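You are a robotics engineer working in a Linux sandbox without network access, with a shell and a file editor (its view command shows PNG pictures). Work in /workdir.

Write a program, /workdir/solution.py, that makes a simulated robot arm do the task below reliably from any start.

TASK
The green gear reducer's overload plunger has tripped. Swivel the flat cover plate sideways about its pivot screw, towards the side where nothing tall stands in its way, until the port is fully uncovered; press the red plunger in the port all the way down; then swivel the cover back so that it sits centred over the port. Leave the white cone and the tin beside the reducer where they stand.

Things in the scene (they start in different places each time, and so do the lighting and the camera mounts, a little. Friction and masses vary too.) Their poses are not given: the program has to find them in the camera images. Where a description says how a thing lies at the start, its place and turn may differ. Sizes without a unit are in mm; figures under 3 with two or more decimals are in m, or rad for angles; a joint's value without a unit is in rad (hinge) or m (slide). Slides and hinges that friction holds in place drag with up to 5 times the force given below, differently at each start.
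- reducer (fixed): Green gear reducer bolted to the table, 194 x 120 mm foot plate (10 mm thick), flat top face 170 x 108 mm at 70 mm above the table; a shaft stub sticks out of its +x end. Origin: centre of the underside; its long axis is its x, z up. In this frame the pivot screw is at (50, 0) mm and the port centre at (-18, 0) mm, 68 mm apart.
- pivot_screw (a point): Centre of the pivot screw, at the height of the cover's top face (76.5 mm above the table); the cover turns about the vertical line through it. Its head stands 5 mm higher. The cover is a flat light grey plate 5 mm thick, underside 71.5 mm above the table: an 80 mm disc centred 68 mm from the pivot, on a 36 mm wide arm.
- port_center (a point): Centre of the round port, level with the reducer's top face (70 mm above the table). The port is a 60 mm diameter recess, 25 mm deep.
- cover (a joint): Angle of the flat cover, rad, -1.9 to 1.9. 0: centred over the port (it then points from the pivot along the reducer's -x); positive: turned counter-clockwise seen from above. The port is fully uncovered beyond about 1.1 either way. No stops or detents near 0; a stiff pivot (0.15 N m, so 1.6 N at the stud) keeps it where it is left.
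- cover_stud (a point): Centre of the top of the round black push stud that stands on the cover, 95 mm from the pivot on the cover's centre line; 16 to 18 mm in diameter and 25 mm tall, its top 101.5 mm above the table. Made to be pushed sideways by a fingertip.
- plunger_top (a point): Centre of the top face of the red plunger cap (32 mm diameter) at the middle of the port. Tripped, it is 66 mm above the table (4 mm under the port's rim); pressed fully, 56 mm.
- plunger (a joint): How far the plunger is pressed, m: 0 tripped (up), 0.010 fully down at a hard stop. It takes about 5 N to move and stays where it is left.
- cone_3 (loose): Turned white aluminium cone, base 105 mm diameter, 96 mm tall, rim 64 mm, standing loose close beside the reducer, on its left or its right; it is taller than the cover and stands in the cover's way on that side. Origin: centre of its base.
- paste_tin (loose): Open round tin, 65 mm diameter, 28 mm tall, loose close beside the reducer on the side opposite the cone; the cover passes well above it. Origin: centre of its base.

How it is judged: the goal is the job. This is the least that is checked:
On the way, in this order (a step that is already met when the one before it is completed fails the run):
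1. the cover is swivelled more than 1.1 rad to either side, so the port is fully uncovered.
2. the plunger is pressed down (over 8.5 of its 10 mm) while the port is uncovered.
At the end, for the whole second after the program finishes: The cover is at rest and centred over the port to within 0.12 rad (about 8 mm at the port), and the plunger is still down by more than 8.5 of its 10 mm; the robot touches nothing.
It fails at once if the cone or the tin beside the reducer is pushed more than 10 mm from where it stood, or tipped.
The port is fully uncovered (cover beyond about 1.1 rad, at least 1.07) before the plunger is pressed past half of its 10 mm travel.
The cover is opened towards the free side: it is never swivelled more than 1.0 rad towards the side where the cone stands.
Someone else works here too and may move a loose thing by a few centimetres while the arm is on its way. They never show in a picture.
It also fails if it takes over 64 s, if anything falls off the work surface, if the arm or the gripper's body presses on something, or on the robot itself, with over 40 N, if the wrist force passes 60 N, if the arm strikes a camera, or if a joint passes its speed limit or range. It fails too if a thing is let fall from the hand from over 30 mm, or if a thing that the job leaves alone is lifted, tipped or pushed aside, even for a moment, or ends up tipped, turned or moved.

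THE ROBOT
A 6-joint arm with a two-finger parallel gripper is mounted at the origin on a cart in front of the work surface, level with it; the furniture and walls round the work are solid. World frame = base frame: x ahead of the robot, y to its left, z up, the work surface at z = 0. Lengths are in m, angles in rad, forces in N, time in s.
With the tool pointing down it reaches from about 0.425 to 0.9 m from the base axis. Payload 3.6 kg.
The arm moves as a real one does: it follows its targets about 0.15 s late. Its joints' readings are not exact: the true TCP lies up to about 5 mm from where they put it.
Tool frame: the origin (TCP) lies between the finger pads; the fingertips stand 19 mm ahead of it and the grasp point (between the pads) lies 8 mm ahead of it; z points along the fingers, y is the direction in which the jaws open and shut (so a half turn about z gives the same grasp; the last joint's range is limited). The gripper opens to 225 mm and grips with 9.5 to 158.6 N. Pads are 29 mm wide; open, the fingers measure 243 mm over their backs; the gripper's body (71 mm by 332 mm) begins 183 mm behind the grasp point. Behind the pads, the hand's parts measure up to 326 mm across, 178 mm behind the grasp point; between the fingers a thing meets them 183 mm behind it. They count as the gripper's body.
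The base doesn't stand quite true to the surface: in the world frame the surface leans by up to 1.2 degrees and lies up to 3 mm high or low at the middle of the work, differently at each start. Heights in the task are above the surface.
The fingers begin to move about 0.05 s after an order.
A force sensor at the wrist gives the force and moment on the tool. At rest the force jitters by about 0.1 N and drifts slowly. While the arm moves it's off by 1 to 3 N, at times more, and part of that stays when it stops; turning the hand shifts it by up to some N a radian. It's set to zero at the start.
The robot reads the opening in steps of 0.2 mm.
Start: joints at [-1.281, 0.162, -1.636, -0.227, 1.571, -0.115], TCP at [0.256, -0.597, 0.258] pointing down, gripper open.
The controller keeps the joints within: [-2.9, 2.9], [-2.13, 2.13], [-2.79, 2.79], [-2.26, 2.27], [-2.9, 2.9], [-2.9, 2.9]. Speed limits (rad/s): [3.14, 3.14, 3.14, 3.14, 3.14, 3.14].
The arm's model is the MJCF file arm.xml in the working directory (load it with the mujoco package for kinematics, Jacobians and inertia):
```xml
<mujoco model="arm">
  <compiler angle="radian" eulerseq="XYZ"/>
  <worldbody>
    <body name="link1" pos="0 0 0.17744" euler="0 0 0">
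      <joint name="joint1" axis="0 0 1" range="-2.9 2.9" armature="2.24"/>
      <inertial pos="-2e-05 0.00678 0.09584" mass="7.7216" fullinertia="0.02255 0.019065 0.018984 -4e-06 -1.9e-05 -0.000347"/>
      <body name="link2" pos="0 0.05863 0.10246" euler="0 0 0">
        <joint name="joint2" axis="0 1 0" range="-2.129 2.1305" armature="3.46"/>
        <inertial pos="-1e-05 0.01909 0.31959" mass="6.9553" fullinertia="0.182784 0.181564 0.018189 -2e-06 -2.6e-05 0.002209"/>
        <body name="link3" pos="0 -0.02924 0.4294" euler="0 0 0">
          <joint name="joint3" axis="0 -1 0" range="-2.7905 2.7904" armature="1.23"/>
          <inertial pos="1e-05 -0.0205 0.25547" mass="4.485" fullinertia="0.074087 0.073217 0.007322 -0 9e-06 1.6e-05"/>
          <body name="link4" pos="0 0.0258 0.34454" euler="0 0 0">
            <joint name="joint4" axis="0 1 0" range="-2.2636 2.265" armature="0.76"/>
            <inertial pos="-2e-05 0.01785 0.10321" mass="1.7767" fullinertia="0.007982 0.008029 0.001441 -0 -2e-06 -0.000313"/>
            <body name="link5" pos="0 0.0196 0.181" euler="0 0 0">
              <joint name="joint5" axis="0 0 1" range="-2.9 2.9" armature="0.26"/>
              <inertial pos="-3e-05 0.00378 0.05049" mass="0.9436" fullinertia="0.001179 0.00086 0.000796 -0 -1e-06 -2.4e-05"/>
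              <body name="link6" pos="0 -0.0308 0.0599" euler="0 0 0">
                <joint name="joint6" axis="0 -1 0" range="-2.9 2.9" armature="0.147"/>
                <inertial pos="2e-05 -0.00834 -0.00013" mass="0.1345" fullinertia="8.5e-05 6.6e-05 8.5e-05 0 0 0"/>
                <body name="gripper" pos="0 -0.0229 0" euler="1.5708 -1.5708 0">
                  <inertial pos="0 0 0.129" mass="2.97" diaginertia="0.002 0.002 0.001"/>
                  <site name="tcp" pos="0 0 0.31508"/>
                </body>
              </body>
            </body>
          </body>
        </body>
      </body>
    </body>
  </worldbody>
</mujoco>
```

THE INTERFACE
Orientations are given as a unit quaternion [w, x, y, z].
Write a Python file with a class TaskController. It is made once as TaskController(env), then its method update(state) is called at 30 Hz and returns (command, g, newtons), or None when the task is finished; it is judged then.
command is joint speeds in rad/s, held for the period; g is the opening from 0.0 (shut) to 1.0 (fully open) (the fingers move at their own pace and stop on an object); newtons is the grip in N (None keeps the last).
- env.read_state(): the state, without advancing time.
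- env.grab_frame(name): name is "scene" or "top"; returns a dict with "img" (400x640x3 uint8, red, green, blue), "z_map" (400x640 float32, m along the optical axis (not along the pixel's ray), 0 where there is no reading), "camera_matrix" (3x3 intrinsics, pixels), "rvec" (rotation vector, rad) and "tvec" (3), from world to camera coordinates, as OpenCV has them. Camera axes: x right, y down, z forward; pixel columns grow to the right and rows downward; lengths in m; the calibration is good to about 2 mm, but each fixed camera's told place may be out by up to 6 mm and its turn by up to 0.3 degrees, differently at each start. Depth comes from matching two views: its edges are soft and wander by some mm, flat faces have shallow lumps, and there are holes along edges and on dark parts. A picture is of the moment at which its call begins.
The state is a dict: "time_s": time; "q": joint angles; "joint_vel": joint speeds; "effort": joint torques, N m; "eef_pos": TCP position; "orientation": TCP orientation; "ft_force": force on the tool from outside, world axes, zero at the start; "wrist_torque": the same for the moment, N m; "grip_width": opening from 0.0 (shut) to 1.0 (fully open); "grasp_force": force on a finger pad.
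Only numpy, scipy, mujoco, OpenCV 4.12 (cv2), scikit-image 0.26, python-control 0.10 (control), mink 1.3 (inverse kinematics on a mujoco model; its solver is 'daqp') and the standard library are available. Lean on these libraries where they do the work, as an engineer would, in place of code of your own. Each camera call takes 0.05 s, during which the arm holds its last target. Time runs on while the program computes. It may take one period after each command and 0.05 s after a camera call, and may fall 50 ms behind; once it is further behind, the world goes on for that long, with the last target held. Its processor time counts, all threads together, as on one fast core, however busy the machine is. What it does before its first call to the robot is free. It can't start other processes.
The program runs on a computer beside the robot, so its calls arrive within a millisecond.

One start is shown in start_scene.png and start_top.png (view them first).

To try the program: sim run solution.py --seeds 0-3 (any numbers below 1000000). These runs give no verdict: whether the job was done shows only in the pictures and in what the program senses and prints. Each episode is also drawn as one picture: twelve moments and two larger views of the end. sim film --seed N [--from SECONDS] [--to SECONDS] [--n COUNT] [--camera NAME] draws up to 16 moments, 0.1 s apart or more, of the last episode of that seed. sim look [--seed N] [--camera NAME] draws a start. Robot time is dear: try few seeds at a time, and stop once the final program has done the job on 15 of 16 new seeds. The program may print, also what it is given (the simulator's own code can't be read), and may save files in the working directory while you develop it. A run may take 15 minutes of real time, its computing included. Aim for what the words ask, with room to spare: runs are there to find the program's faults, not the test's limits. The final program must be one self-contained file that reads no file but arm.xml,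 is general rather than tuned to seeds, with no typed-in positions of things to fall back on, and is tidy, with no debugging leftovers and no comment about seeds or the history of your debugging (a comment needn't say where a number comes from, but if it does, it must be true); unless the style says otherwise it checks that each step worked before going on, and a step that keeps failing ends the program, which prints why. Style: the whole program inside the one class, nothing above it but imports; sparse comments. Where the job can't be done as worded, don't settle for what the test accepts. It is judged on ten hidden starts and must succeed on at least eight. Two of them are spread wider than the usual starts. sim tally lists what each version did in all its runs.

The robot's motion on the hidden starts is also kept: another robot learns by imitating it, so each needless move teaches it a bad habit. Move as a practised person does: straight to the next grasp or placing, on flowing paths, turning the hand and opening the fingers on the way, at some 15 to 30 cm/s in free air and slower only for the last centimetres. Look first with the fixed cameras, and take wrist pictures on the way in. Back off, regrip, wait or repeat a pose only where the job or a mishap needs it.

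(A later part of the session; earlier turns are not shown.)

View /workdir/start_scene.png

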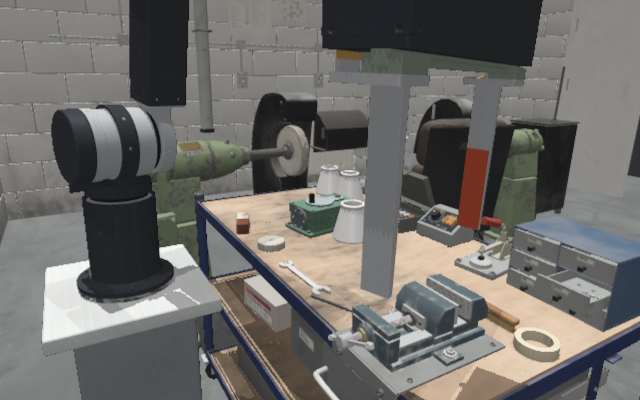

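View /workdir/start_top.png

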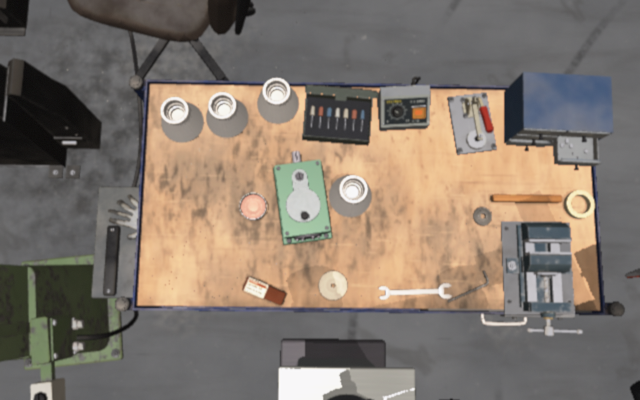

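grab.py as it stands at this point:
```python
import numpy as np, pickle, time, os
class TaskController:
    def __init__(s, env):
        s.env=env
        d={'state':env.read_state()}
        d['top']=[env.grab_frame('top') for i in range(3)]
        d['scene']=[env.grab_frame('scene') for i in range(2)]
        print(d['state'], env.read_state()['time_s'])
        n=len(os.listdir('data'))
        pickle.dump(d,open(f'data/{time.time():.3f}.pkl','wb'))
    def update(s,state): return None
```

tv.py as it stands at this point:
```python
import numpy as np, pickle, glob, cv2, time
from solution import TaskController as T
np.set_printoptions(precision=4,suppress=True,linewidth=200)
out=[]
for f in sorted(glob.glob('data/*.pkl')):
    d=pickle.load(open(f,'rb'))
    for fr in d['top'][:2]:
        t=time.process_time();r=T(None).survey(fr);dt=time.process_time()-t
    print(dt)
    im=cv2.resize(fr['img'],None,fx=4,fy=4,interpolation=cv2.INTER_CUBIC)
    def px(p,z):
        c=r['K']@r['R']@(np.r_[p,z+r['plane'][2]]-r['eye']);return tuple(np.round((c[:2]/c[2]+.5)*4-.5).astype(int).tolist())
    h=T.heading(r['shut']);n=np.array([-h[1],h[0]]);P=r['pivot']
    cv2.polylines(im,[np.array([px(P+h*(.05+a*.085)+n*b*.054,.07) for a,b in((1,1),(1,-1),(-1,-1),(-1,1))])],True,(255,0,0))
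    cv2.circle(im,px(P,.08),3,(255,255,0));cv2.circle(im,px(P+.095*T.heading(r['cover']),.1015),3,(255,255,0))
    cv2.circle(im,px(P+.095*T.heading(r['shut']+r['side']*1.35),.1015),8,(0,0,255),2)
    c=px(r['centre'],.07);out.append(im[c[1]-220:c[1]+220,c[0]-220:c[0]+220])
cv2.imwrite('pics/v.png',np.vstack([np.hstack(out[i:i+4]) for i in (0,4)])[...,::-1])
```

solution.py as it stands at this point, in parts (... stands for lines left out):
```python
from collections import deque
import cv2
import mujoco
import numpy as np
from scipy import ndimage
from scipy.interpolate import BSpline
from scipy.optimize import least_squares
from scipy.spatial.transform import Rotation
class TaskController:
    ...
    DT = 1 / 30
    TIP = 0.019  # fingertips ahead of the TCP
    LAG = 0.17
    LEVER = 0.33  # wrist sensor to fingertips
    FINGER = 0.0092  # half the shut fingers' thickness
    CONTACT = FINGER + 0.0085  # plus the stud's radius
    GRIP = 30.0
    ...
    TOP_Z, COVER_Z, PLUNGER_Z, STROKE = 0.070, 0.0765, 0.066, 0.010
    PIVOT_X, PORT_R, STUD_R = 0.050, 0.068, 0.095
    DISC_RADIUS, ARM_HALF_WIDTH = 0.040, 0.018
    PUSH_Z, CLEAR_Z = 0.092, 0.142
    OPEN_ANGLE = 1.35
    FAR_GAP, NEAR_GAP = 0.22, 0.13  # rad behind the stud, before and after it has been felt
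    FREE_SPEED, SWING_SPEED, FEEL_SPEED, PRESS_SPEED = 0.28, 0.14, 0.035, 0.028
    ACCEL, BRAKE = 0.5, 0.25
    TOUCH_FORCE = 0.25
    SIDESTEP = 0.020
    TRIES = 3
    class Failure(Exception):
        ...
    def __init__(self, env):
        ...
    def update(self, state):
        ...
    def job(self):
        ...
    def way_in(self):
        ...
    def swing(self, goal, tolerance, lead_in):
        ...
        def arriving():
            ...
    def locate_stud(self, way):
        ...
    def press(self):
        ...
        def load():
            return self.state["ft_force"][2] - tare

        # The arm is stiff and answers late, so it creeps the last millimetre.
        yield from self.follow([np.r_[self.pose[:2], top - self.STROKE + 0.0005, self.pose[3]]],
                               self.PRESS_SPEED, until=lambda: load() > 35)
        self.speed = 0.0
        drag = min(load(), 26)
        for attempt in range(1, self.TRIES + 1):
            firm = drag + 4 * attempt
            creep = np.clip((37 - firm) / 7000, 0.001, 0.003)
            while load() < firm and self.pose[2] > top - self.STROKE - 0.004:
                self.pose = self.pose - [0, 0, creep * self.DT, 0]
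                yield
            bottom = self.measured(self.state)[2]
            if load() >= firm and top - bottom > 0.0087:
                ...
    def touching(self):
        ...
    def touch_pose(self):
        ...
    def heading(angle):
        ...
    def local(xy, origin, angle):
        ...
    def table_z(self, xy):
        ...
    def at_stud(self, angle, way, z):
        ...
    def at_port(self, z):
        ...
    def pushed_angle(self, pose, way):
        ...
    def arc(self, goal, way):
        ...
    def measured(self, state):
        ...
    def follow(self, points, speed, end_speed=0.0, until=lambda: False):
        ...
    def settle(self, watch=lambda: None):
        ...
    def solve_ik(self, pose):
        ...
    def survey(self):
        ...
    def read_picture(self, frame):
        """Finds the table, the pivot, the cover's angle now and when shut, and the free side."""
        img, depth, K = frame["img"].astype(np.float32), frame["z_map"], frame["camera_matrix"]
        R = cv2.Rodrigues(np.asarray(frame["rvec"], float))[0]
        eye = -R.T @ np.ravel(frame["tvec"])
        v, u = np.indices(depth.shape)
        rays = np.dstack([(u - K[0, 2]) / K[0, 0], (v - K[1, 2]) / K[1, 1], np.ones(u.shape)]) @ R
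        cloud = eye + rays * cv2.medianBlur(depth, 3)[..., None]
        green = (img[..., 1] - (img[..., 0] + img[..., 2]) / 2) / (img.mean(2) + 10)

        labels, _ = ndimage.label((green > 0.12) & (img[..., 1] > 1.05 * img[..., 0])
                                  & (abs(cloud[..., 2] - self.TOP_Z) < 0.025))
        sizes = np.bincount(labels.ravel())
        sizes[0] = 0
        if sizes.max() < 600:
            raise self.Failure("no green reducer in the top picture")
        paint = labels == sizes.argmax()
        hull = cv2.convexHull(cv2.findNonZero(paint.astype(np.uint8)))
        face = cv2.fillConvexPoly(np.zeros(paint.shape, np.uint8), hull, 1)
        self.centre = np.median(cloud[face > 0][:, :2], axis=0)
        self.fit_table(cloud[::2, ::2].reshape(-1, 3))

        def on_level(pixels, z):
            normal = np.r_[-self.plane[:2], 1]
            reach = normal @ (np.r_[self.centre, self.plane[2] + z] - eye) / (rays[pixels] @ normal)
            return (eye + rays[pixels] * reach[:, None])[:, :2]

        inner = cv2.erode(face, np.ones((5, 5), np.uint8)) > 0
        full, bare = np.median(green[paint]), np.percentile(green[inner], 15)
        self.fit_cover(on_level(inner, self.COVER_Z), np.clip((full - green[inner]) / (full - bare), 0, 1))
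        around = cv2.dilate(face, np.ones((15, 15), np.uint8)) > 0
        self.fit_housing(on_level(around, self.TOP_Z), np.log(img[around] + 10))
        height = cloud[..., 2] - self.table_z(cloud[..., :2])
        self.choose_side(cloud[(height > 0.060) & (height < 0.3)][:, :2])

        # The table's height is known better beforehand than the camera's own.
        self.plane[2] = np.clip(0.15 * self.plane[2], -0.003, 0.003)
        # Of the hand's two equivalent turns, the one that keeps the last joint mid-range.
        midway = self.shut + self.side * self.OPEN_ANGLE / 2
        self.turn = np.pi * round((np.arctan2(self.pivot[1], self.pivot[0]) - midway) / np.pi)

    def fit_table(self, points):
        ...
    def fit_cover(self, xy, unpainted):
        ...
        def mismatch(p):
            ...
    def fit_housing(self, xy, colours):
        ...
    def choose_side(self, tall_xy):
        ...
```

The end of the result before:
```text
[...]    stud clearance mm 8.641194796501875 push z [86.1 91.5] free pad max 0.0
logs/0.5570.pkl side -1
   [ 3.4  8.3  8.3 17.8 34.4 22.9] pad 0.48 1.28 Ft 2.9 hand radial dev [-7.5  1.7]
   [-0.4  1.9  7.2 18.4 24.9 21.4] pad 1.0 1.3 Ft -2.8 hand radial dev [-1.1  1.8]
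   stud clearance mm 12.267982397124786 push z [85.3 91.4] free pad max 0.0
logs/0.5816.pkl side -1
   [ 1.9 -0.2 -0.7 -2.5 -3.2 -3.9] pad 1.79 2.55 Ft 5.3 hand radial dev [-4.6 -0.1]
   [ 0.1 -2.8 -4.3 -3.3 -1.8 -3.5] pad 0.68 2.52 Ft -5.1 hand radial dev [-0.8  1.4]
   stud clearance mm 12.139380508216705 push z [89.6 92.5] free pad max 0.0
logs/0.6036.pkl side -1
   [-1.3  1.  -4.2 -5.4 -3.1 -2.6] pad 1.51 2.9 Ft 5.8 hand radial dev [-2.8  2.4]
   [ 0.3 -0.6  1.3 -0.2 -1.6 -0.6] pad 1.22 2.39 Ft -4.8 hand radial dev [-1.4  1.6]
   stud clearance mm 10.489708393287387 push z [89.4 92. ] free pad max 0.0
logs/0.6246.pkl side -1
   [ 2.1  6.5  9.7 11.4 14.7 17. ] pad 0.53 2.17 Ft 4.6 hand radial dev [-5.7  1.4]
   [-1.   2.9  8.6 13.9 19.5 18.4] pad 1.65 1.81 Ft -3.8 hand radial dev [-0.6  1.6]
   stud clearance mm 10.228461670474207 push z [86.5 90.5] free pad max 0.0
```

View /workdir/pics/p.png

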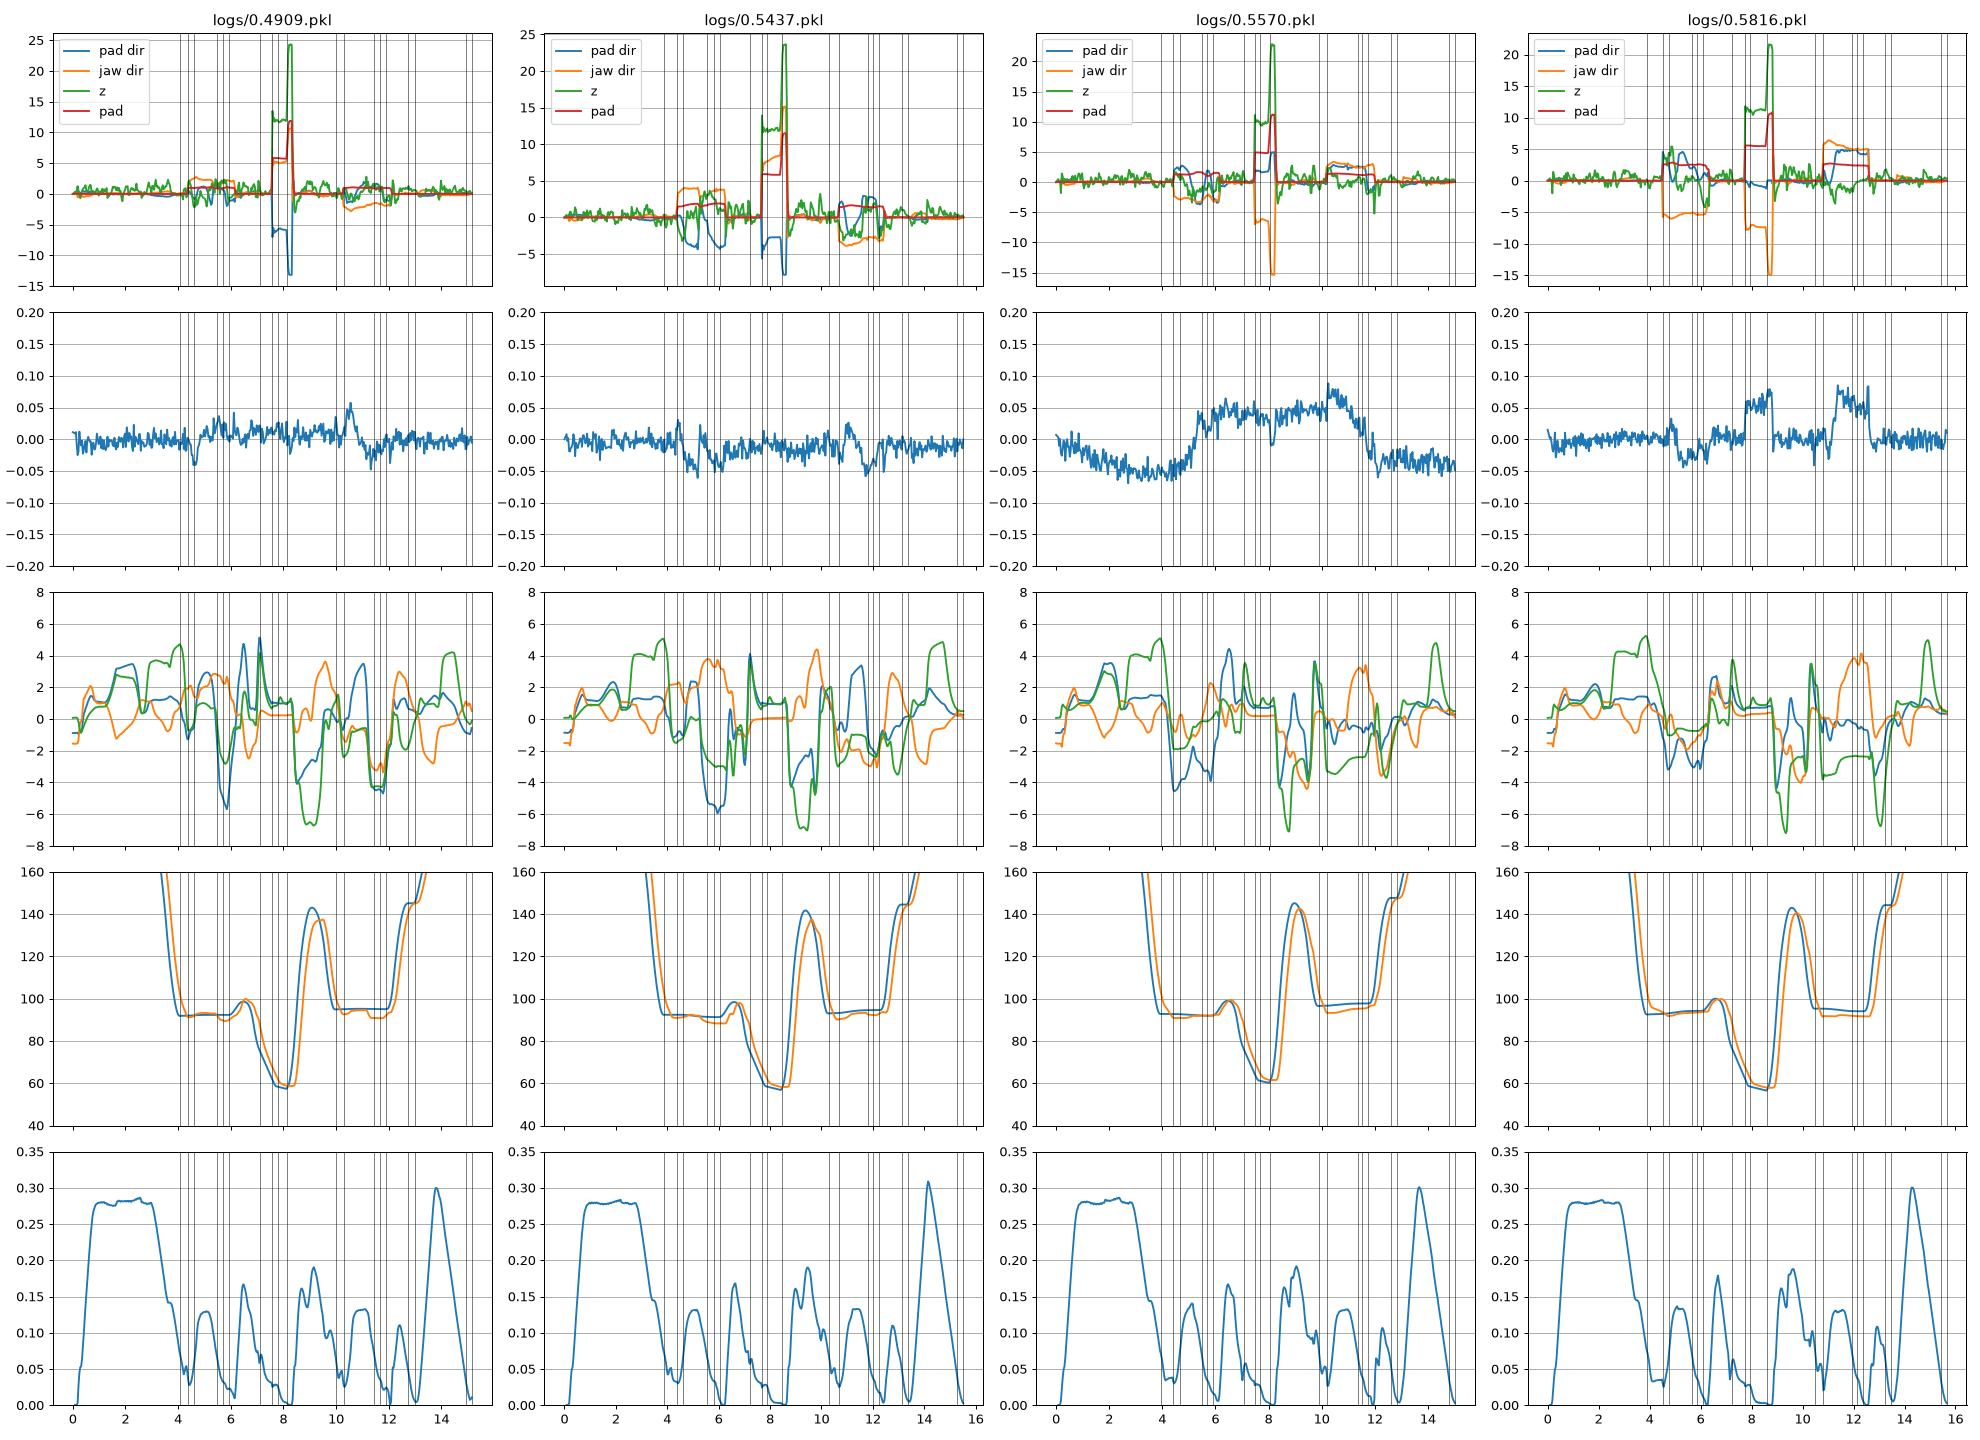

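```bash
cd /workdir; sed -i 's/top - bottom > 0.0087/top - bottom > 0.0085/' solution.py; sed -i "s/range(3)\]/range(1)]/; /d\['scene'\]/d; /print/d" grab.py; sim run grab.py --seeds 200-215 >/dev/null
cat > tv.py <<'E'
import numpy as np, pickle, glob, cv2, time
from solution import TaskController as T
np.set_printoptions(precision=3,suppress=True,linewidth=200)
out=[]
for f in sorted(glob.glob('data/*.pkl')):
    d=pickle.load(open(f,'rb'));fr=d['top'][0];c=T(None);c.read_picture(fr)
    var=[]
    for gain in ([1.12,1,.85],[.88,1,1.15],[.55]*3,[1.35]*3):
        k=T(None)
        try:k.read_picture(dict(fr,img=np.clip(fr['img']*np.array(gain),0,255).astype(np.uint8)));var.append((round(1e3*np.linalg.norm(k.pivot-c.pivot),1),round(k.cover-k.shut-c.cover+c.shut,3),k.side==c.side))
        except T.Failure as e:var.append(str(e)[:12])
    R=cv2.Rodrigues(np.array(fr['rvec']))[0]
    def px(p,z):
        q=fr['camera_matrix']@(R@np.r_[p,z+c.plane[2]]+np.ravel(fr['tvec']));return tuple(np.round((q[:2]/q[2]+.5)*2-.5).astype(int).tolist())
    im=cv2.resize(fr['img'],None,fx=2,fy=2);h=T.heading(c.shut);n=np.array([-h[1],h[0]]);P=c.pivot
    u=px(P+h*.12+n*.02,.07);col=im[u[1],u[0]].astype(float)
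    print(P,round(c.shut-np.pi,2),round(c.cover-c.shut,3),col,round((col[1]-(col[0]+col[2])/2)/(col.mean()+10),2),str(var).replace('np.float64',''))
    cv2.polylines(im,[np.array([px(P+h*(.05+a*.085)+n*b*.054,.07) for a,b in((1,1),(1,-1),(-1,-1),(-1,1))])],True,(255,0,0))
    cv2.circle(im,px(P+.095*T.heading(c.cover),.1015),2,(255,255,0))
    for p in (c.at_stud(c.cover-c.side*.22,c.side,.09),c.at_stud(c.shut+c.side*1.48,-c.side,.09)):
        cv2.polylines(im,[np.array([px(p[:2]+T.heading(p[3])*a*.0145+T.heading(p[3]+np.pi/2)*b*.009,.096) for a,b in((1,1),(1,-1),(-1,-1),(-1,1))])],True,(0,0,255))
    u=px(c.centre,.07);out.append(im[u[1]-150:u[1]+130,u[0]-160:u[0]+160])
cv2.imwrite('pics/v.png',np.vstack([np.hstack(out[i:i+6]) for i in range(0,24,6)])[...,::-1])
c.q=np.array([0,.16,-1.64,-.23,1.57,0])
for z in (.056,.09,.21):
  c.q=np.array([0,.16,-1.64,-.23,1.57,0]);p0=np.array([.65,0,.238,0])
  try:
    for f in np.linspace(0,1,400): p=p0+f*(np.array([.25,0,z,0])-p0)*[1,1,0,0];p[2]=.238+min(1,f*4)*(z-.238);c.q=c.solve_ik(p)
  except T.Failure: pass
  print('min reach',p,c.q)
E
python tv.py
```

View /workdir/pics/v.png

```text
[ 0.551 -0.051] -0.22 -0.017 [118. 148. 118.] 0.22 [((0.0), (0.003), True), ((0.0), (0.001), True), ((0.0), (0.001), True), ((0.0), (0.0), True)]
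[0.594 0.073] -0.22 0.081 [111. 144. 110.] 0.25 [((0.0), (-0.001), True), ((0.0), (-0.003), True), ((0.0), (0.0), True), ((0.0), (-0.0), True)]
[0.586 0.036] 0.41 0.016 [145. 175. 144.] 0.19 [((0.0), (0.004), True), ((0.0), (0.004), True), ((0.0), (0.003), True), ((0.0), (-0.0), True)]
[0.519 0.206] 0.33 0.049 [114. 142. 106.] 0.24 [((0.0), (0.002), True), ((0.0), (0.004), True), ((0.0), (0.005), True), ((0.0), (0.0), True)]
[0.618 0.037] -0.34 -0.002 [136. 171. 133.] 0.23 [((0.0), (-0.001), True), ((0.0), (0.0), True), ((0.0), (0.0), True), ((0.1), (-0.0), True)]
[0.576 0.04 ] 0.62 -0.066 [137. 163. 134.] 0.18 [((0.0), (0.002), True), ((0.0), (0.004), True), ((0.0), (0.0), True), ((0.0), (0.0), True)]
[0.546 0.087] 0.03 0.075 [152. 181. 139.] 0.21 [((0.0), (-0.002), True), ((0.0), (-0.001), True), ((0.0), (0.0), True), ((0.0), (0.0), True)]
[0.623 0.196] 0.27 0.08 [119. 147. 118.] 0.21 [((0.0), (-0.003), True), ((0.0), (-0.001), True), ((0.0), (0.0), True), ((0.0), (-0.0), True)]
[0.548 0.171] -0.0 -0.05 [109. 139. 107.] 0.24 [((0.0), (0.0), True), ((0.0), (0.002), True), ((0.0), (0.0), True), ((0.0), (0.0), True)]
[0.55  0.142] -0.39 0.024 [116. 146. 116.] 0.22 [((0.0), (-0.002), True), ((0.0), (-0.0), True), ((0.0), (-0.002), True), ((0.0), (-0.0), True)]
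[0.563 0.038] -0.44 0.01 [ 96. 125.  94.] 0.26 [((0.0), (0.002), True), ((0.0), (0.0), True), ((0.0), (-0.0), True), ((0.0), (-0.0), True)]
[ 0.575 -0.057] -0.18 0.006 [126. 157. 129.] 0.2 [((0.0), (-0.001), True), ((0.0), (-0.001), True), ((0.0), (-0.003), True), ((0.0), (0.0), True)]
[0.554 0.241] 0.02 0.058 [108. 145. 116.] 0.25 [((0.0), (0.002), True), ((0.0), (0.0), True), ((0.0), (-0.0), True), ((0.0), (-0.0), True)]
[ 0.62  -0.033] -0.25 0.101 [67. 87. 69.] 0.23 [((0.0), (-0.002), True), ((0.0), (-0.002), True), ((0.0), (0.001), True), ((0.0), (-0.0), True)]
[0.57  0.073] -0.47 -0.095 [109. 134. 103.] 0.22 [((0.0), (0.001), True), ((0.0), (0.001), True), ((0.0), (0.0), True), ((0.0), (0.0), True)]
[ 0.561 -0.062] 0.46 -0.009 [106. 137. 107.] 0.24 [((0.0), (-0.002), True), ((0.0), (-0.001), True), ((0.0), (-0.002), True), ((0.0), (-0.0), True)]
[0.522 0.108] -0.15 0.046 [117. 140. 113.] 0.19 [((0.0), (-0.001), True), ((0.0), (0.0), True), ((0.0), (-0.002), True), ((0.0), (0.0), True)]
[0.627 0.098] 0.03 0.072 [144. 173. 138.] 0.2 [((0.0), (-0.002), True), ((0.0), (-0.001), True), ((0.0), (-0.005), True), ((0.0), (-0.005), True)]
[0.596 0.215] 0.42 -0.062 [100. 132. 106.] 0.24 [((0.0), (0.0), True), ((0.0), (0.0), True), ((0.0), (-0.0), True), ((0.0), (0.0), True)]
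[ 0.546 -0.032] -0.13 -0.003 [138. 160. 123.] 0.2 [((0.4), (-0.11), True), ((0.0), (-0.001), True), ((0.0), (-0.0), True), ((0.0), (0.0), True)]
[0.559 0.102] 0.0 -0.029 [111. 131. 102.] 0.2 [((0.0), (-0.001), True), ((0.0), (0.0), True), ((0.0), (-0.0), True), ((0.0), (-0.0), True)]
[0.576 0.186] 0.25 -0.052 [136. 158. 126.] 0.18 ['no green red', ((0.0), (0.004), True), ((0.0), (0.0), True), ((0.0), (0.003), True)]
[ 0.589 -0.055] 0.46 -0.003 [159. 181. 142.] 0.18 ['no green red', ((0.0), (-0.001), True), ((0.0), (-0.0), True), ((0.1), (0.0), True)]
[0.536 0.01 ] 0.19 -0.062 [162. 185. 147.] 0.17 ['no green red', ((0.0), (0.005), True), ((0.0), (-0.0), True), ((0.0), (0.0), True)]
min reach [0.65  0.    0.238 0.   ] [ 0.    0.16 -1.64 -0.23  1.57  0.  ]
min reach [0.65  0.    0.238 0.   ] [ 0.    0.16 -1.64 -0.23  1.57  0.  ]
min reach [0.65  0.    0.238 0.   ] [ 0.    0.16 -1.64 -0.23  1.57  0.  ]
```

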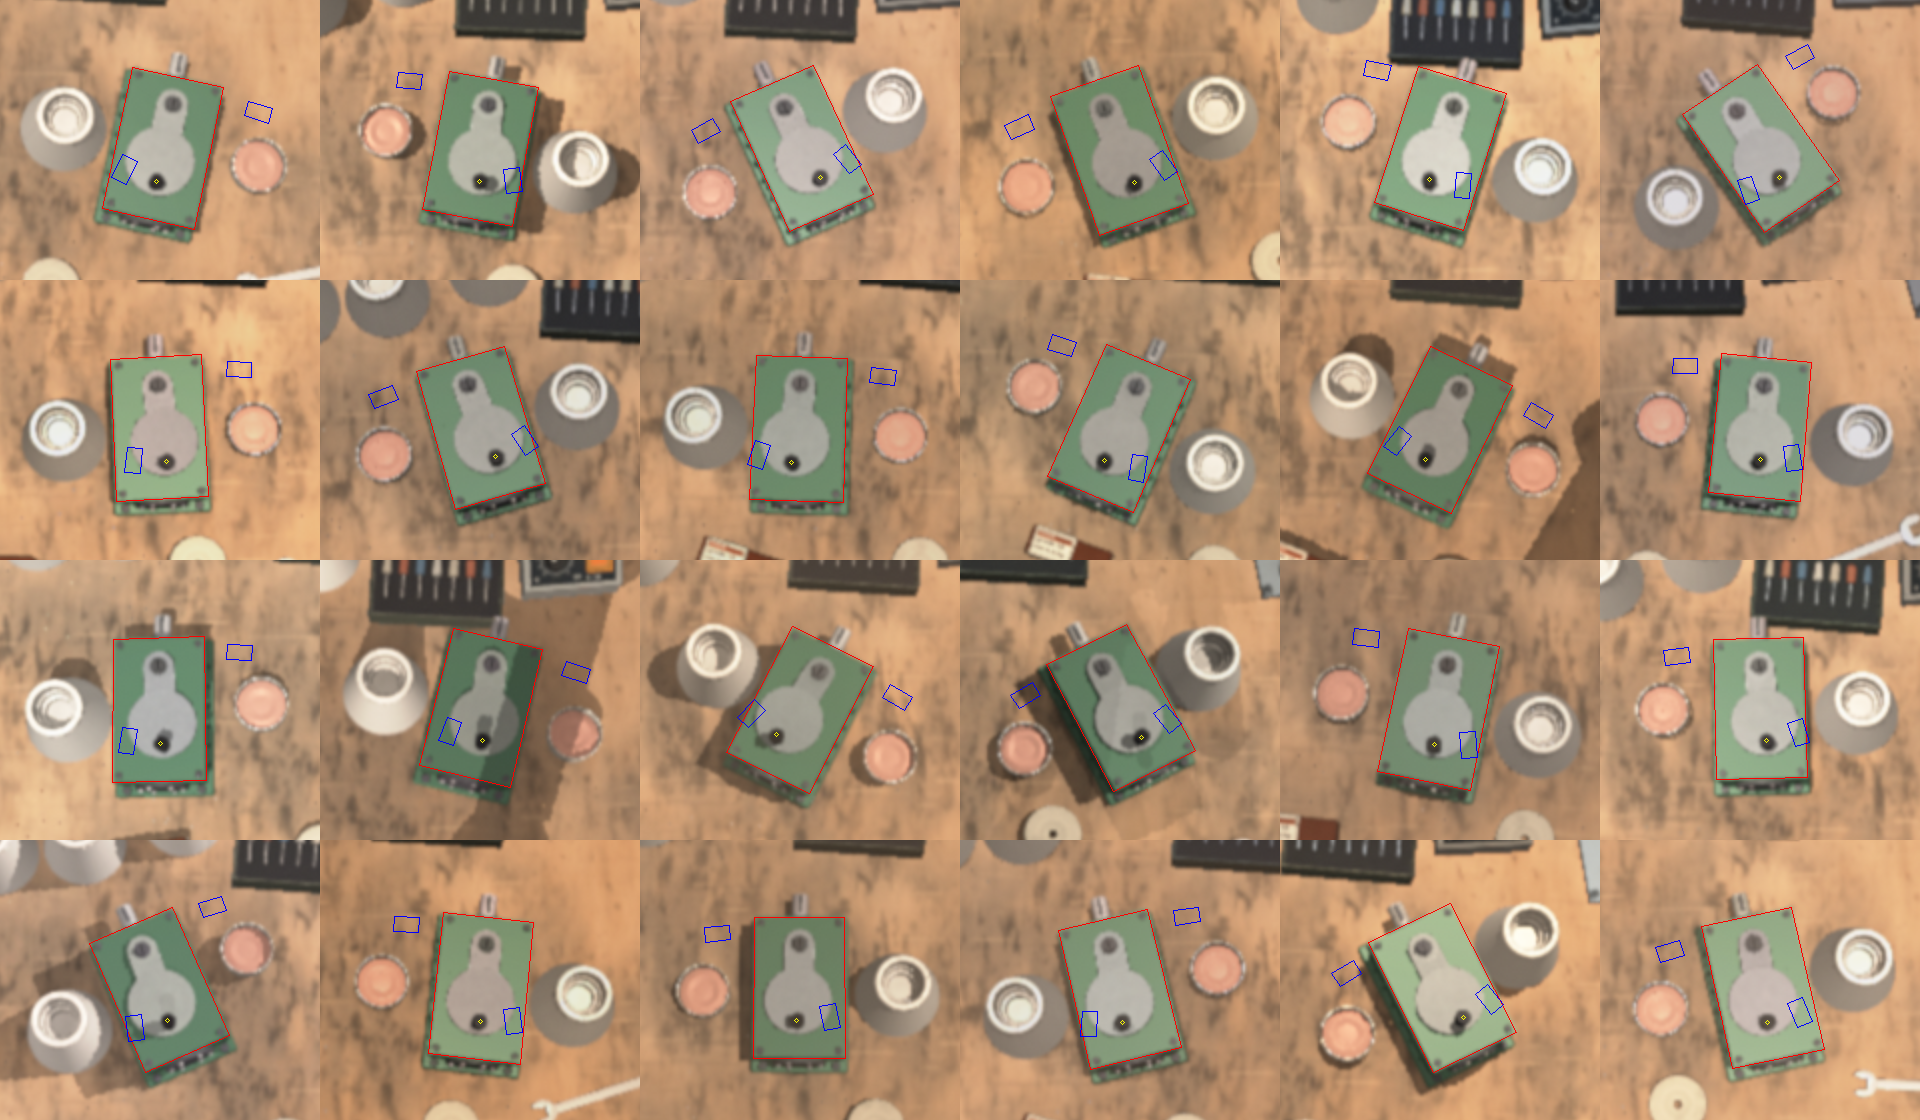

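```bash
cd /workdir; sed -i 's/(green > 0.12) & (img\[..., 1\] > 1.05 \* img/(green > 0.10) \& (img[..., 1] > 0.9 * img/' solution.py
sed -i 's/  c.q=np.array(\[0,.16,-1.64,-.23,1.57,0\]);p0=np.array(\[.65,0,.238,0\])/  c.q=d["state"]["q"].copy();p0=c.measured(d["state"])/; s/p0+f\*(np.array(\[.25,0,z,0\])-p0)\*\[1,1,0,0\]/p0-f*.6*p0*[1,1,0,0]/' tv.py; python tv.py | cut -c1-190; cat solution.py; awk 'length>120' solution.py
```

```text
[ 0.551 -0.051] -0.22 -0.016 [118. 148. 118.] 0.22 [((0.0), (-0.0), True), ((0.0), (-0.001), True), ((0.0), (-0.0), True), ((0.0), (0.004), True)]
[0.594 0.073] -0.22 0.08 [111. 144. 110.] 0.25 [((0.0), (0.0), True), ((0.0), (-0.0), True), ((0.0), (0.0), True), ((0.0), (-0.0), True)]
[0.586 0.036] 0.4 0.018 [145. 175. 144.] 0.19 [((0.0), (0.0), True), ((0.0), (0.0), True), ((0.0), (-0.0), True), ((0.0), (-0.0), True)]
[0.519 0.206] 0.32 0.054 [114. 142. 106.] 0.24 [((0.0), (-0.005), True), ((0.0), (-0.001), True), ((0.0), (-0.0), True), ((0.0), (-0.005), True)]
[0.618 0.037] -0.34 -0.006 [136. 171. 133.] 0.23 [((0.0), (0.0), True), ((0.0), (0.003), True), ((0.0), (0.0), True), ((0.1), (-0.0), True)]
[0.576 0.04 ] 0.62 -0.062 [137. 163. 134.] 0.18 [((0.0), (-0.0), True), ((0.0), (0.001), True), ((0.0), (-0.004), True), ((0.0), (-0.002), True)]
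[0.546 0.087] 0.03 0.075 [152. 181. 139.] 0.21 [((0.0), (0.0), True), ((0.0), (0.001), True), ((0.0), (0.0), True), ((0.0), (0.0), True)]
[0.623 0.196] 0.27 0.08 [119. 147. 118.] 0.21 [((0.0), (-0.0), True), ((0.0), (-0.0), True), ((0.0), (0.0), True), ((0.0), (-0.0), True)]
[0.548 0.171] -0.0 -0.048 [109. 139. 107.] 0.24 [((0.0), (-0.003), True), ((0.0), (0.0), True), ((0.0), (-0.005), True), ((0.0), (0.0), True)]
[0.55  0.142] -0.39 0.025 [116. 146. 116.] 0.22 [((0.0), (-0.004), True), ((0.0), (0.0), True), ((0.0), (-0.0), True), ((0.0), (-0.0), True)]
[0.563 0.038] -0.44 0.011 [ 96. 125.  94.] 0.26 [((0.0), (-0.0), True), ((0.0), (0.001), True), ((0.0), (-0.001), True), ((0.0), (-0.0), True)]
[ 0.575 -0.057] -0.18 0.006 [126. 157. 129.] 0.2 [((0.0), (0.0), True), ((0.0), (0.0), True), ((0.0), (-0.0), True), ((0.0), (0.0), True)]
[0.554 0.241] 0.02 0.059 [108. 145. 116.] 0.25 [((0.0), (0.0), True), ((0.0), (-0.0), True), ((0.0), (-0.0), True), ((0.0), (-0.0), True)]
[ 0.62  -0.033] -0.25 0.101 [67. 87. 69.] 0.23 [((0.0), (-0.001), True), ((0.0), (0.002), True), ((0.0), (0.001), True), ((0.0), (-0.0), True)]
[0.57  0.073] -0.47 -0.095 [109. 134. 103.] 0.22 [((0.0), (-0.0), True), ((0.0), (0.0), True), ((0.0), (-0.0), True), ((0.0), (0.0), True)]
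[ 0.561 -0.062] 0.46 -0.012 [106. 137. 107.] 0.24 [((0.0), (0.003), True), ((0.0), (-0.001), True), ((0.0), (0.001), True), ((0.0), (0.0), True)]
[0.522 0.108] -0.15 0.043 [117. 140. 113.] 0.19 [((0.0), (-0.001), True), ((0.0), (0.002), True), ((0.0), (0.002), True), ((0.0), (0.001), True)]
[0.627 0.098] 0.04 0.068 [144. 173. 138.] 0.2 [((0.0), (0.001), True), ((0.0), (0.002), True), ((0.0), (0.002), True), ((0.0), (0.003), True)]
[0.596 0.215] 0.42 -0.063 [100. 132. 106.] 0.24 [((0.0), (0.001), True), ((0.0), (0.0), True), ((0.0), (0.0), True), ((0.0), (0.0), True)]
[ 0.546 -0.032] -0.13 -0.002 [138. 160. 123.] 0.2 [((0.0), (-0.0), True), ((0.0), (-0.002), True), ((0.0), (0.0), True), ((0.0), (0.0), True)]
[0.559 0.102] 0.0 -0.029 [111. 131. 102.] 0.2 [((0.0), (-0.0), True), ((0.0), (-0.001), True), ((0.0), (-0.0), True), ((0.0), (-0.0), True)]
[0.576 0.186] 0.24 -0.049 [136. 158. 126.] 0.18 [((0.0), (0.0), True), ((0.0), (-0.0), True), ((0.0), (0.0), True), ((0.0), (0.0), True)]
[ 0.589 -0.055] 0.47 -0.004 [159. 181. 142.] 0.18 [((0.0), (-0.001), True), ((0.0), (0.0), True), ((0.0), (0.0), True), ((0.1), (0.001), True)]
[0.536 0.01 ] 0.18 -0.06 [162. 185. 147.] 0.17 [((0.0), (0.002), True), ((0.0), (-0.002), True), ((0.0), (-0.001), True), ((0.0), (-0.002), True)]
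min reach [ 0.108 -0.251  0.056 -1.166] [-1.442 -0.716 -2.77  -0.483  1.571 -0.276]
min reach [ 0.102 -0.239  0.09  -1.166] [-1.458 -0.866 -2.672 -0.235  1.571 -0.292]
min reach [ 0.102 -0.239  0.21  -1.166] [-1.458 -0.889 -2.322  0.137  1.571 -0.292]
from collections import deque

import cv2
import mujoco
import numpy as np
from scipy import ndimage
from scipy.interpolate import BSpline
from scipy.optimize import least_squares
from scipy.spatial.transform import Rotation


class TaskController:
    """With shut fingertips: push the cover aside, press the plunger, push the cover back.

    The top camera finds the reducer; touching the stud and the plunger takes out the offset
    between camera and arm. A pose is (x, y, z, yaw) of the fingertips, pointing down.
    Angles of the cover are world directions from the pivot to the stud.
    """

    DT = 1 / 30
    TIP = 0.019  # fingertips ahead of the TCP
    LAG = 0.17
    LEVER = 0.33  # wrist sensor to fingertips
    FINGER = 0.0092  # half the shut fingers' thickness
    CONTACT = FINGER + 0.0085  # plus the stud's radius
    GRIP = 30.0

    # Heights are above the table, radii from the pivot.
    TOP_Z, COVER_Z, PLUNGER_Z, STROKE = 0.070, 0.0765, 0.066, 0.010
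    PIVOT_X, PORT_R, STUD_R = 0.050, 0.068, 0.095
    DISC_RADIUS, ARM_HALF_WIDTH = 0.040, 0.018
    PUSH_Z, CLEAR_Z = 0.092, 0.142
    OPEN_ANGLE = 1.35
    FAR_GAP, NEAR_GAP = 0.22, 0.13  # rad behind the stud, before and after it has been felt

    FREE_SPEED, SWING_SPEED, FEEL_SPEED, PRESS_SPEED = 0.28, 0.14, 0.035, 0.028
    ACCEL, BRAKE = 0.5, 0.25
    TOUCH_FORCE = 0.25
    SIDESTEP = 0.020
    TRIES = 3

    class Failure(Exception):
        pass

    def __init__(self, env):
        self.env = env
        self.model = mujoco.MjModel.from_xml_path("arm.xml")
        self.data = mujoco.MjData(self.model)
        self.recent = deque(maxlen=8)
        self.q = self.pose = None
        self.speed = 0.0
        self.stud_found = False
        self.script = self.job()

    def update(self, state):
        self.state = state
        self.recent.append(state)
        if self.q is None:
            self.q, self.pose = np.array(state["q"]), self.measured(state)
        try:
            next(self.script)
            step = self.solve_ik(self.pose) - self.q
        except StopIteration:
            return None
        except self.Failure as why:
            print("Stopped:", why)
            return None
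        self.q = self.q + step
        return step / self.DT, 0.0, self.GRIP

    # The job

    def job(self):
        self.survey()
        yield from self.swing(self.shut + self.side * self.OPEN_ANGLE, 0.10, self.way_in())
        print(f"Cover opened to {self.cover - self.shut:+.2f} rad.")
        yield from self.press()
        over_stud = self.at_stud(self.cover + self.side * self.NEAR_GAP, -self.side, self.CLEAR_Z)
        yield from self.swing(self.shut, 0.04, [self.at_port(self.PUSH_Z), self.at_port(self.CLEAR_Z), over_stud])
        print(f"Cover closed to {self.cover - self.shut:+.3f} rad.")
        away = [self.at_stud(self.cover + self.side * self.NEAR_GAP, -self.side, z)
                for z in (self.PUSH_Z, 0.11, self.CLEAR_Z)]
        yield from self.follow(away, self.FREE_SPEED)
        yield from self.settle()

    def way_in(self):
        """Waypoints from the start to high above the stud, keeping clear of the arm's base."""
        above = self.at_stud(self.cover - self.side * self.FAR_GAP, self.side, 0.21)
        middle = (self.pose + above) / 2
        middle[:2] *= max(1.0, 0.52 / np.linalg.norm(middle[:2]))
        return [middle, above]

    def swing(self, goal, tolerance, lead_in):
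        """Comes down behind the stud, feels for it and pushes it round to the goal."""
        way = np.sign(goal - self.cover)
        lead = self.FEEL_SPEED * self.LAG / self.STUD_R

        def arriving():
            if self.touching():
                self.cover = self.pushed_angle(self.measured(self.state), way)
            return way * (goal - self.cover) < lead

        gap = self.NEAR_GAP if self.stud_found else self.FAR_GAP
        for attempt in range(self.TRIES):
            start = self.cover - way * gap
            down = [self.at_stud(start, way, 0.115), self.at_stud(start, way, self.PUSH_Z),
                    self.at_stud(start + way * 0.05, way, self.PUSH_Z)]
            yield from self.follow(lead_in + down, self.FREE_SPEED, self.FEEL_SPEED)
            limit = goal + way * 0.12 if self.stud_found else self.cover + way * (gap + lead)
            felt = yield from self.follow(self.arc(limit, way), self.FEEL_SPEED, until=self.touching)
            if felt and not self.stud_found:
                yield from self.locate_stud(way)
            if felt and self.stud_found:
                # The arm yields some millimetres under the load, so the measured angle ends the push.
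                if way * (goal - self.pushed_angle(self.pose, way)) > 0.1:
                    yield from self.follow(self.arc(goal - way * 0.04, way), self.SWING_SPEED, self.FEEL_SPEED,
                                           until=arriving)
                yield from self.follow(self.arc(goal + way * 0.15, way), self.FEEL_SPEED, until=arriving)
                yield from self.settle(arriving)
                if way * (goal - self.cover) < tolerance:
                    return
            print("The push missed or lost the stud.")
            yield from self.settle()
            lead_in = [self.pose + [0, 0, rise, 0] for rise in (0.025, self.CLEAR_Z - self.PUSH_Z)]
            if not felt and not self.stud_found:
                # The fingers passed inside or outside the stud: try the one, then the other.
                self.pivot += self.SIDESTEP * (-2) ** attempt * self.heading(self.cover)
            gap = self.FAR_GAP
            lead_in.append(self.at_stud(self.cover - way * gap, way, self.CLEAR_Z))
        yield from self.follow(lead_in, self.FREE_SPEED)
        raise self.Failure("could not push the cover round by its stud")

    def locate_stud(self, way):
        """Moves the reducer's estimate to where the first touch says the stud is."""
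        touch = self.touch_pose()
        tare = np.median([s["wrist_torque"] for s in self.recent][:-1], axis=0)
        onward = self.pushed_angle(self.pose, way) + way * 0.2
        yield from self.follow(self.arc(onward, way), self.SWING_SPEED, self.SWING_SPEED)

        # The twist about the fingers tells how far along their back the stud bears.
        outward, ahead = (self.heading(touch[3] - self.turn + a) for a in (0, way * np.pi / 2))
        moment = np.mean([s["wrist_torque"] for s in self.recent][-6:], axis=0) - tare
        force = np.array([-moment[1], moment[0]]) / self.LEVER
        push, rub = force @ ahead, force @ outward
        twist = way * moment[2] + self.FINGER * rub
        offset = twist * push / (push ** 2 + 1.5 ** 2)  # a light push says little
        if not self.touching() or abs(offset) > self.SIDESTEP:
            # Only grazed by an edge: this tells no more than which way to step.
            self.pivot += self.SIDESTEP * np.sign(offset) * outward
            return
        pivot = touch[:2] + offset * outward + self.CONTACT * ahead - self.STUD_R * self.heading(self.cover)
        print("Stud felt {:+.1f}, {:+.1f} mm from where the camera put it.".format(*1000 * (pivot - self.pivot)))
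        self.pivot, self.stud_found = pivot, True

    def press(self):
        """Presses the plunger to its hard stop and checks the stroke it made."""
        off_stud = self.at_stud(self.cover - self.side * 0.2, self.side, self.PUSH_Z + 0.005)
        down = [self.at_port(z) for z in (self.PUSH_Z + 0.010, self.PUSH_Z, self.PLUNGER_Z + 0.010)]
        yield from self.follow([off_stud, *down], self.FREE_SPEED, self.PRESS_SPEED)
        if not (yield from self.follow([self.at_port(self.PLUNGER_Z - 0.014)], self.PRESS_SPEED, until=self.touching)):
            yield from self.follow([self.at_port(self.CLEAR_Z)], self.FREE_SPEED)
            raise self.Failure("felt no plunger in the port")
        tare = np.median([s["ft_force"][2] for s in self.recent])
        top = self.touch_pose()[2]

        def load():
            return self.state["ft_force"][2] - tare

        # The arm is stiff and answers late, so it creeps the last millimetre.
        yield from self.follow([np.r_[self.pose[:2], top - self.STROKE + 0.0005, self.pose[3]]],
                               self.PRESS_SPEED, until=lambda: load() > 35)
        self.speed = 0.0
        drag = min(load(), 26)
        for attempt in range(1, self.TRIES + 1):
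            firm = drag + 4 * attempt
            creep = np.clip((37 - firm) / 7000, 0.001, 0.003)
            while load() < firm and self.pose[2] > top - self.STROKE - 0.004:
                self.pose = self.pose - [0, 0, creep * self.DT, 0]
                yield
            bottom = self.measured(self.state)[2]
            if load() >= firm and top - bottom > 0.0085:
                print(f"Plunger at its stop after {1000 * (top - bottom):.1f} mm against {drag:.0f} N.")
                self.plane[2] += bottom - self.at_port(self.PLUNGER_Z - self.STROKE)[2]
                return
        yield from self.follow([self.at_port(self.CLEAR_Z)], self.FREE_SPEED)
        raise self.Failure("the plunger did not make its full stroke to the stop")

    def touching(self):
        return self.state["grasp_force"] > self.TOUCH_FORCE

    def touch_pose(self):
        """Where the fingers were when a touch that has just been felt began."""
        return (self.measured(self.recent[-2]) + self.measured(self.recent[-1])) / 2

    # Geometry

    @staticmethod
    def heading(angle):
        return np.array([np.cos(angle), np.sin(angle)])

    @staticmethod
    def local(xy, origin, angle):
        c, s = np.cos(angle), np.sin(angle)
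        return (xy - origin) @ np.array([[c, -s], [s, c]])

    def table_z(self, xy):
        return (xy - self.centre) @ self.plane[:2] + self.plane[2]

    def at_stud(self, angle, way, z):
        """The pose in which the fingers' back touches a stud at this angle, to push it this way."""
        xy = self.pivot + self.STUD_R * self.heading(angle) - way * self.CONTACT * self.heading(angle + np.pi / 2)
        return np.r_[xy, self.table_z(xy) + z, angle + self.turn]

    def at_port(self, z):
        xy = self.pivot + self.PORT_R * self.heading(self.shut)
        return np.r_[xy, self.table_z(xy) + z, self.cover + self.turn]

    def pushed_angle(self, pose, way):
        x, y = self.local(pose[:2], self.pivot, self.cover)
        return self.cover + np.arctan2(y, x) + way * np.arctan2(self.CONTACT, self.STUD_R)

    def arc(self, goal, way):
        """Waypoints round the pivot, easing from the present target on to the stud's circle."""
        start = self.pushed_angle(self.pose, way)
        off = self.pose - self.at_stud(start, way, self.PUSH_Z)
        shares = np.linspace(0, 1, 2 + int(abs(goal - start) / 0.12))[1:]
        return [self.at_stud(start + f * (goal - start), way, self.PUSH_Z) + (1 - f) ** 2 * off for f in shares]

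    def measured(self, state):
        axes = Rotation.from_quat(state["orientation"], scalar_first=True).as_matrix()
        return np.r_[state["eef_pos"] + self.TIP * axes[:, 2], np.arctan2(axes[1, 0], axes[0, 0])]

    # Motion

    def follow(self, points, speed, end_speed=0.0, until=lambda: False):
        """Runs along the spline from the present target; True if `until` cut it short."""
        points = np.array([self.pose, *points])
        k = min(3, len(points) - 1)
        knots = np.r_[[0] * k, np.linspace(0, 1, len(points) - k + 1), [1] * k]
        path = BSpline(knots, points, k)(np.linspace(0, 1, 300))
        ds = np.linalg.norm(np.diff(path, axis=0) * [1, 1, 1, 0.03], axis=1) + 1e-9
        s = np.r_[0, np.cumsum(ds)]
        bend = np.linalg.norm(np.gradient(np.gradient(path[:, :3], s, axis=0), s, axis=0), axis=1)
        v2 = np.minimum(speed ** 2, self.ACCEL / (bend + 1e-6))
        v2[0], v2[-1] = self.speed ** 2, end_speed ** 2
        gain, loss = 2 * self.ACCEL * s, 2 * self.BRAKE * s
        v2 = np.minimum.accumulate(v2 - gain) + gain
        v2 = np.minimum.accumulate((v2 + loss)[::-1])[::-1] - loss
        v = np.sqrt(np.maximum(v2, 1e-8))
        t = np.r_[0, np.cumsum(2 * ds / (v[1:] + v[:-1]))]
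        for now in np.linspace(0, t[-1], 1 + max(1, round(t[-1] / self.DT)))[1:]:
            if until():
                return True
            self.pose = np.array([np.interp(now, t, column) for column in path.T])
            self.speed = np.interp(now, t, v)
            yield
        return False

    def settle(self, watch=lambda: None):
        """Holds the target while the arm catches up."""
        self.speed = 0.0
        for _ in range(7):
            watch()
            yield

    def solve_ik(self, pose):
        c, s = self.heading(pose[3])
        wanted = np.array([[c, s, 0], [s, -c, 0], [0, 0, -1]])
        q, jac = self.q.copy(), np.zeros((6, 6))
        for _ in range(3):
            self.data.qpos[:] = q
            mujoco.mj_kinematics(self.model, self.data)
            mujoco.mj_comPos(self.model, self.data)
            mujoco.mj_jacSite(self.model, self.data, jac[:3], jac[3:], 0)
            twist = Rotation.from_matrix(wanted @ self.data.site_xmat[0].reshape(3, 3).T).as_rotvec()
            q += np.linalg.solve(jac, np.r_[pose[:3] + [0, 0, self.TIP] - self.data.site_xpos[0], twist])
        if np.any(abs(q) > self.model.jnt_range[:, 1] - 0.02) or np.any(abs(q - self.q) > 3.0 * self.DT):
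            raise self.Failure("the path leaves the arm's reach")
        return q

    # Vision

    def survey(self):
        for _ in range(self.TRIES):
            try:
                return self.read_picture(self.env.grab_frame("top"))
            except self.Failure as why:
                failure = why
        raise failure

    def read_picture(self, frame):
        """Finds the table, the pivot, the cover's angle now and when shut, and the free side."""
        img, depth, K = frame["img"].astype(np.float32), frame["z_map"], frame["camera_matrix"]
        R = cv2.Rodrigues(np.asarray(frame["rvec"], float))[0]
        eye = -R.T @ np.ravel(frame["tvec"])
        v, u = np.indices(depth.shape)
        rays = np.dstack([(u - K[0, 2]) / K[0, 0], (v - K[1, 2]) / K[1, 1], np.ones(u.shape)]) @ R
        cloud = eye + rays * cv2.medianBlur(depth, 3)[..., None]
        green = (img[..., 1] - (img[..., 0] + img[..., 2]) / 2) / (img.mean(2) + 10)

        labels, _ = ndimage.label((green > 0.10) & (img[..., 1] > 0.9 * img[..., 0])
                                  & (abs(cloud[..., 2] - self.TOP_Z) < 0.025))
        sizes = np.bincount(labels.ravel())
        sizes[0] = 0
        if sizes.max() < 600:
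            raise self.Failure("no green reducer in the top picture")
        paint = labels == sizes.argmax()
        hull = cv2.convexHull(cv2.findNonZero(paint.astype(np.uint8)))
        face = cv2.fillConvexPoly(np.zeros(paint.shape, np.uint8), hull, 1)
        self.centre = np.median(cloud[face > 0][:, :2], axis=0)
        self.fit_table(cloud[::2, ::2].reshape(-1, 3))

        def on_level(pixels, z):
            normal = np.r_[-self.plane[:2], 1]
            reach = normal @ (np.r_[self.centre, self.plane[2] + z] - eye) / (rays[pixels] @ normal)
            return (eye + rays[pixels] * reach[:, None])[:, :2]

        inner = cv2.erode(face, np.ones((5, 5), np.uint8)) > 0
        full, bare = np.median(green[paint]), np.percentile(green[inner], 15)
        self.fit_cover(on_level(inner, self.COVER_Z), np.clip((full - green[inner]) / (full - bare), 0, 1))
        around = cv2.dilate(face, np.ones((15, 15), np.uint8)) > 0
        self.fit_housing(on_level(around, self.TOP_Z), np.log(img[around] + 10))
        height = cloud[..., 2] - self.table_z(cloud[..., :2])
        self.choose_side(cloud[(height > 0.060) & (height < 0.3)][:, :2])

        # The table's height is known better beforehand than the camera's own.
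        self.plane[2] = np.clip(0.15 * self.plane[2], -0.003, 0.003)
        # Of the hand's two equivalent turns, the one that keeps the last joint mid-range.
        midway = self.shut + self.side * self.OPEN_ANGLE / 2
        self.turn = np.pi * round((np.arctan2(self.pivot[1], self.pivot[0]) - midway) / np.pi)

    def fit_table(self, points):
        points = points[(np.linalg.norm(points[:, :2] - self.centre, axis=1) < 0.28) & (abs(points[:, 2]) < 0.025)]
        A, z = np.c_[points[:, :2] - self.centre, np.ones(len(points))], points[:, 2]
        keep = abs(z - np.median(z)) < 0.010
        for _ in range(4):
            self.plane = np.linalg.lstsq(A[keep], z[keep], rcond=None)[0]
            keep = abs(A @ self.plane - z) < 0.005

    def fit_cover(self, xy, unpainted):
        """Fits the disc and its arm to the part of the top face that is not green."""
        def mismatch(p):
            x, y = self.local(xy, p[:2], p[2]).T
            disc = np.hypot(x - self.PORT_R, y) - self.DISC_RADIUS
            arm = np.hypot(x - np.clip(x, 0, self.PORT_R), y) - self.ARM_HALF_WIDTH
            return 0.5 - 0.5 * np.tanh(np.minimum(disc, arm) / 0.002) - unpainted

        guesses = [np.r_[self.centre - self.PIVOT_X * self.heading(a), a] for a in np.arange(0, 2 * np.pi, 0.2)]
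        fit = least_squares(mismatch, min(guesses, key=lambda p: np.sum(mismatch(p) ** 2)),
                            x_scale=[0.001, 0.001, 0.02], xtol=1e-5, ftol=1e-4)
        if not np.sqrt(np.mean(fit.fun ** 2)) < 0.3:
            raise self.Failure("the cover's outline does not match the top picture")
        self.pivot, self.cover = fit.x[:2].copy(), fit.x[2]

    def fit_housing(self, xy, colours):
        """The shut angle is the direction along which the housing's long edges look sharpest."""
        x, y = self.local(self.centre, self.pivot, self.cover)
        angles = self.cover + np.arctan2(y, x) + np.arange(-0.2, 0.2, 0.005)
        scores = []
        for angle in angles:
            x, y = self.local(xy, self.pivot, angle).T
            use = (abs(x - self.PIVOT_X) < 0.075) & (abs(y) < 0.070)
            bins = ((y[use] + 0.070) / 0.0005).astype(int)
            sums = np.array([np.bincount(bins, w, 280) for w in (*colours[use].T, np.ones(len(bins)))])
            sums = ndimage.gaussian_filter1d(sums, 2)
            slope = np.gradient(sums[:3] / (sums[3] + 1e-6), axis=1)
            scores.append(np.sum(slope[:, 10:50] ** 2) + np.sum(slope[:, -50:-10] ** 2))
        self.shut = angles[np.argmax(ndimage.gaussian_filter1d(scores, 2))]

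    def choose_side(self, tall_xy):
        x, y = self.local(tall_xy, self.pivot, self.shut).T
        beside = np.hypot(x - self.PIVOT_X, y) < 0.150
        blocked = {side: np.sum(beside & (side * y > 0.070)) for side in (-1, 1)}
        self.side = min(blocked, key=blocked.get)
        if blocked[-self.side] < 2 * blocked[self.side] + 50:
            raise self.Failure("cannot tell on which side the cone stands")
```

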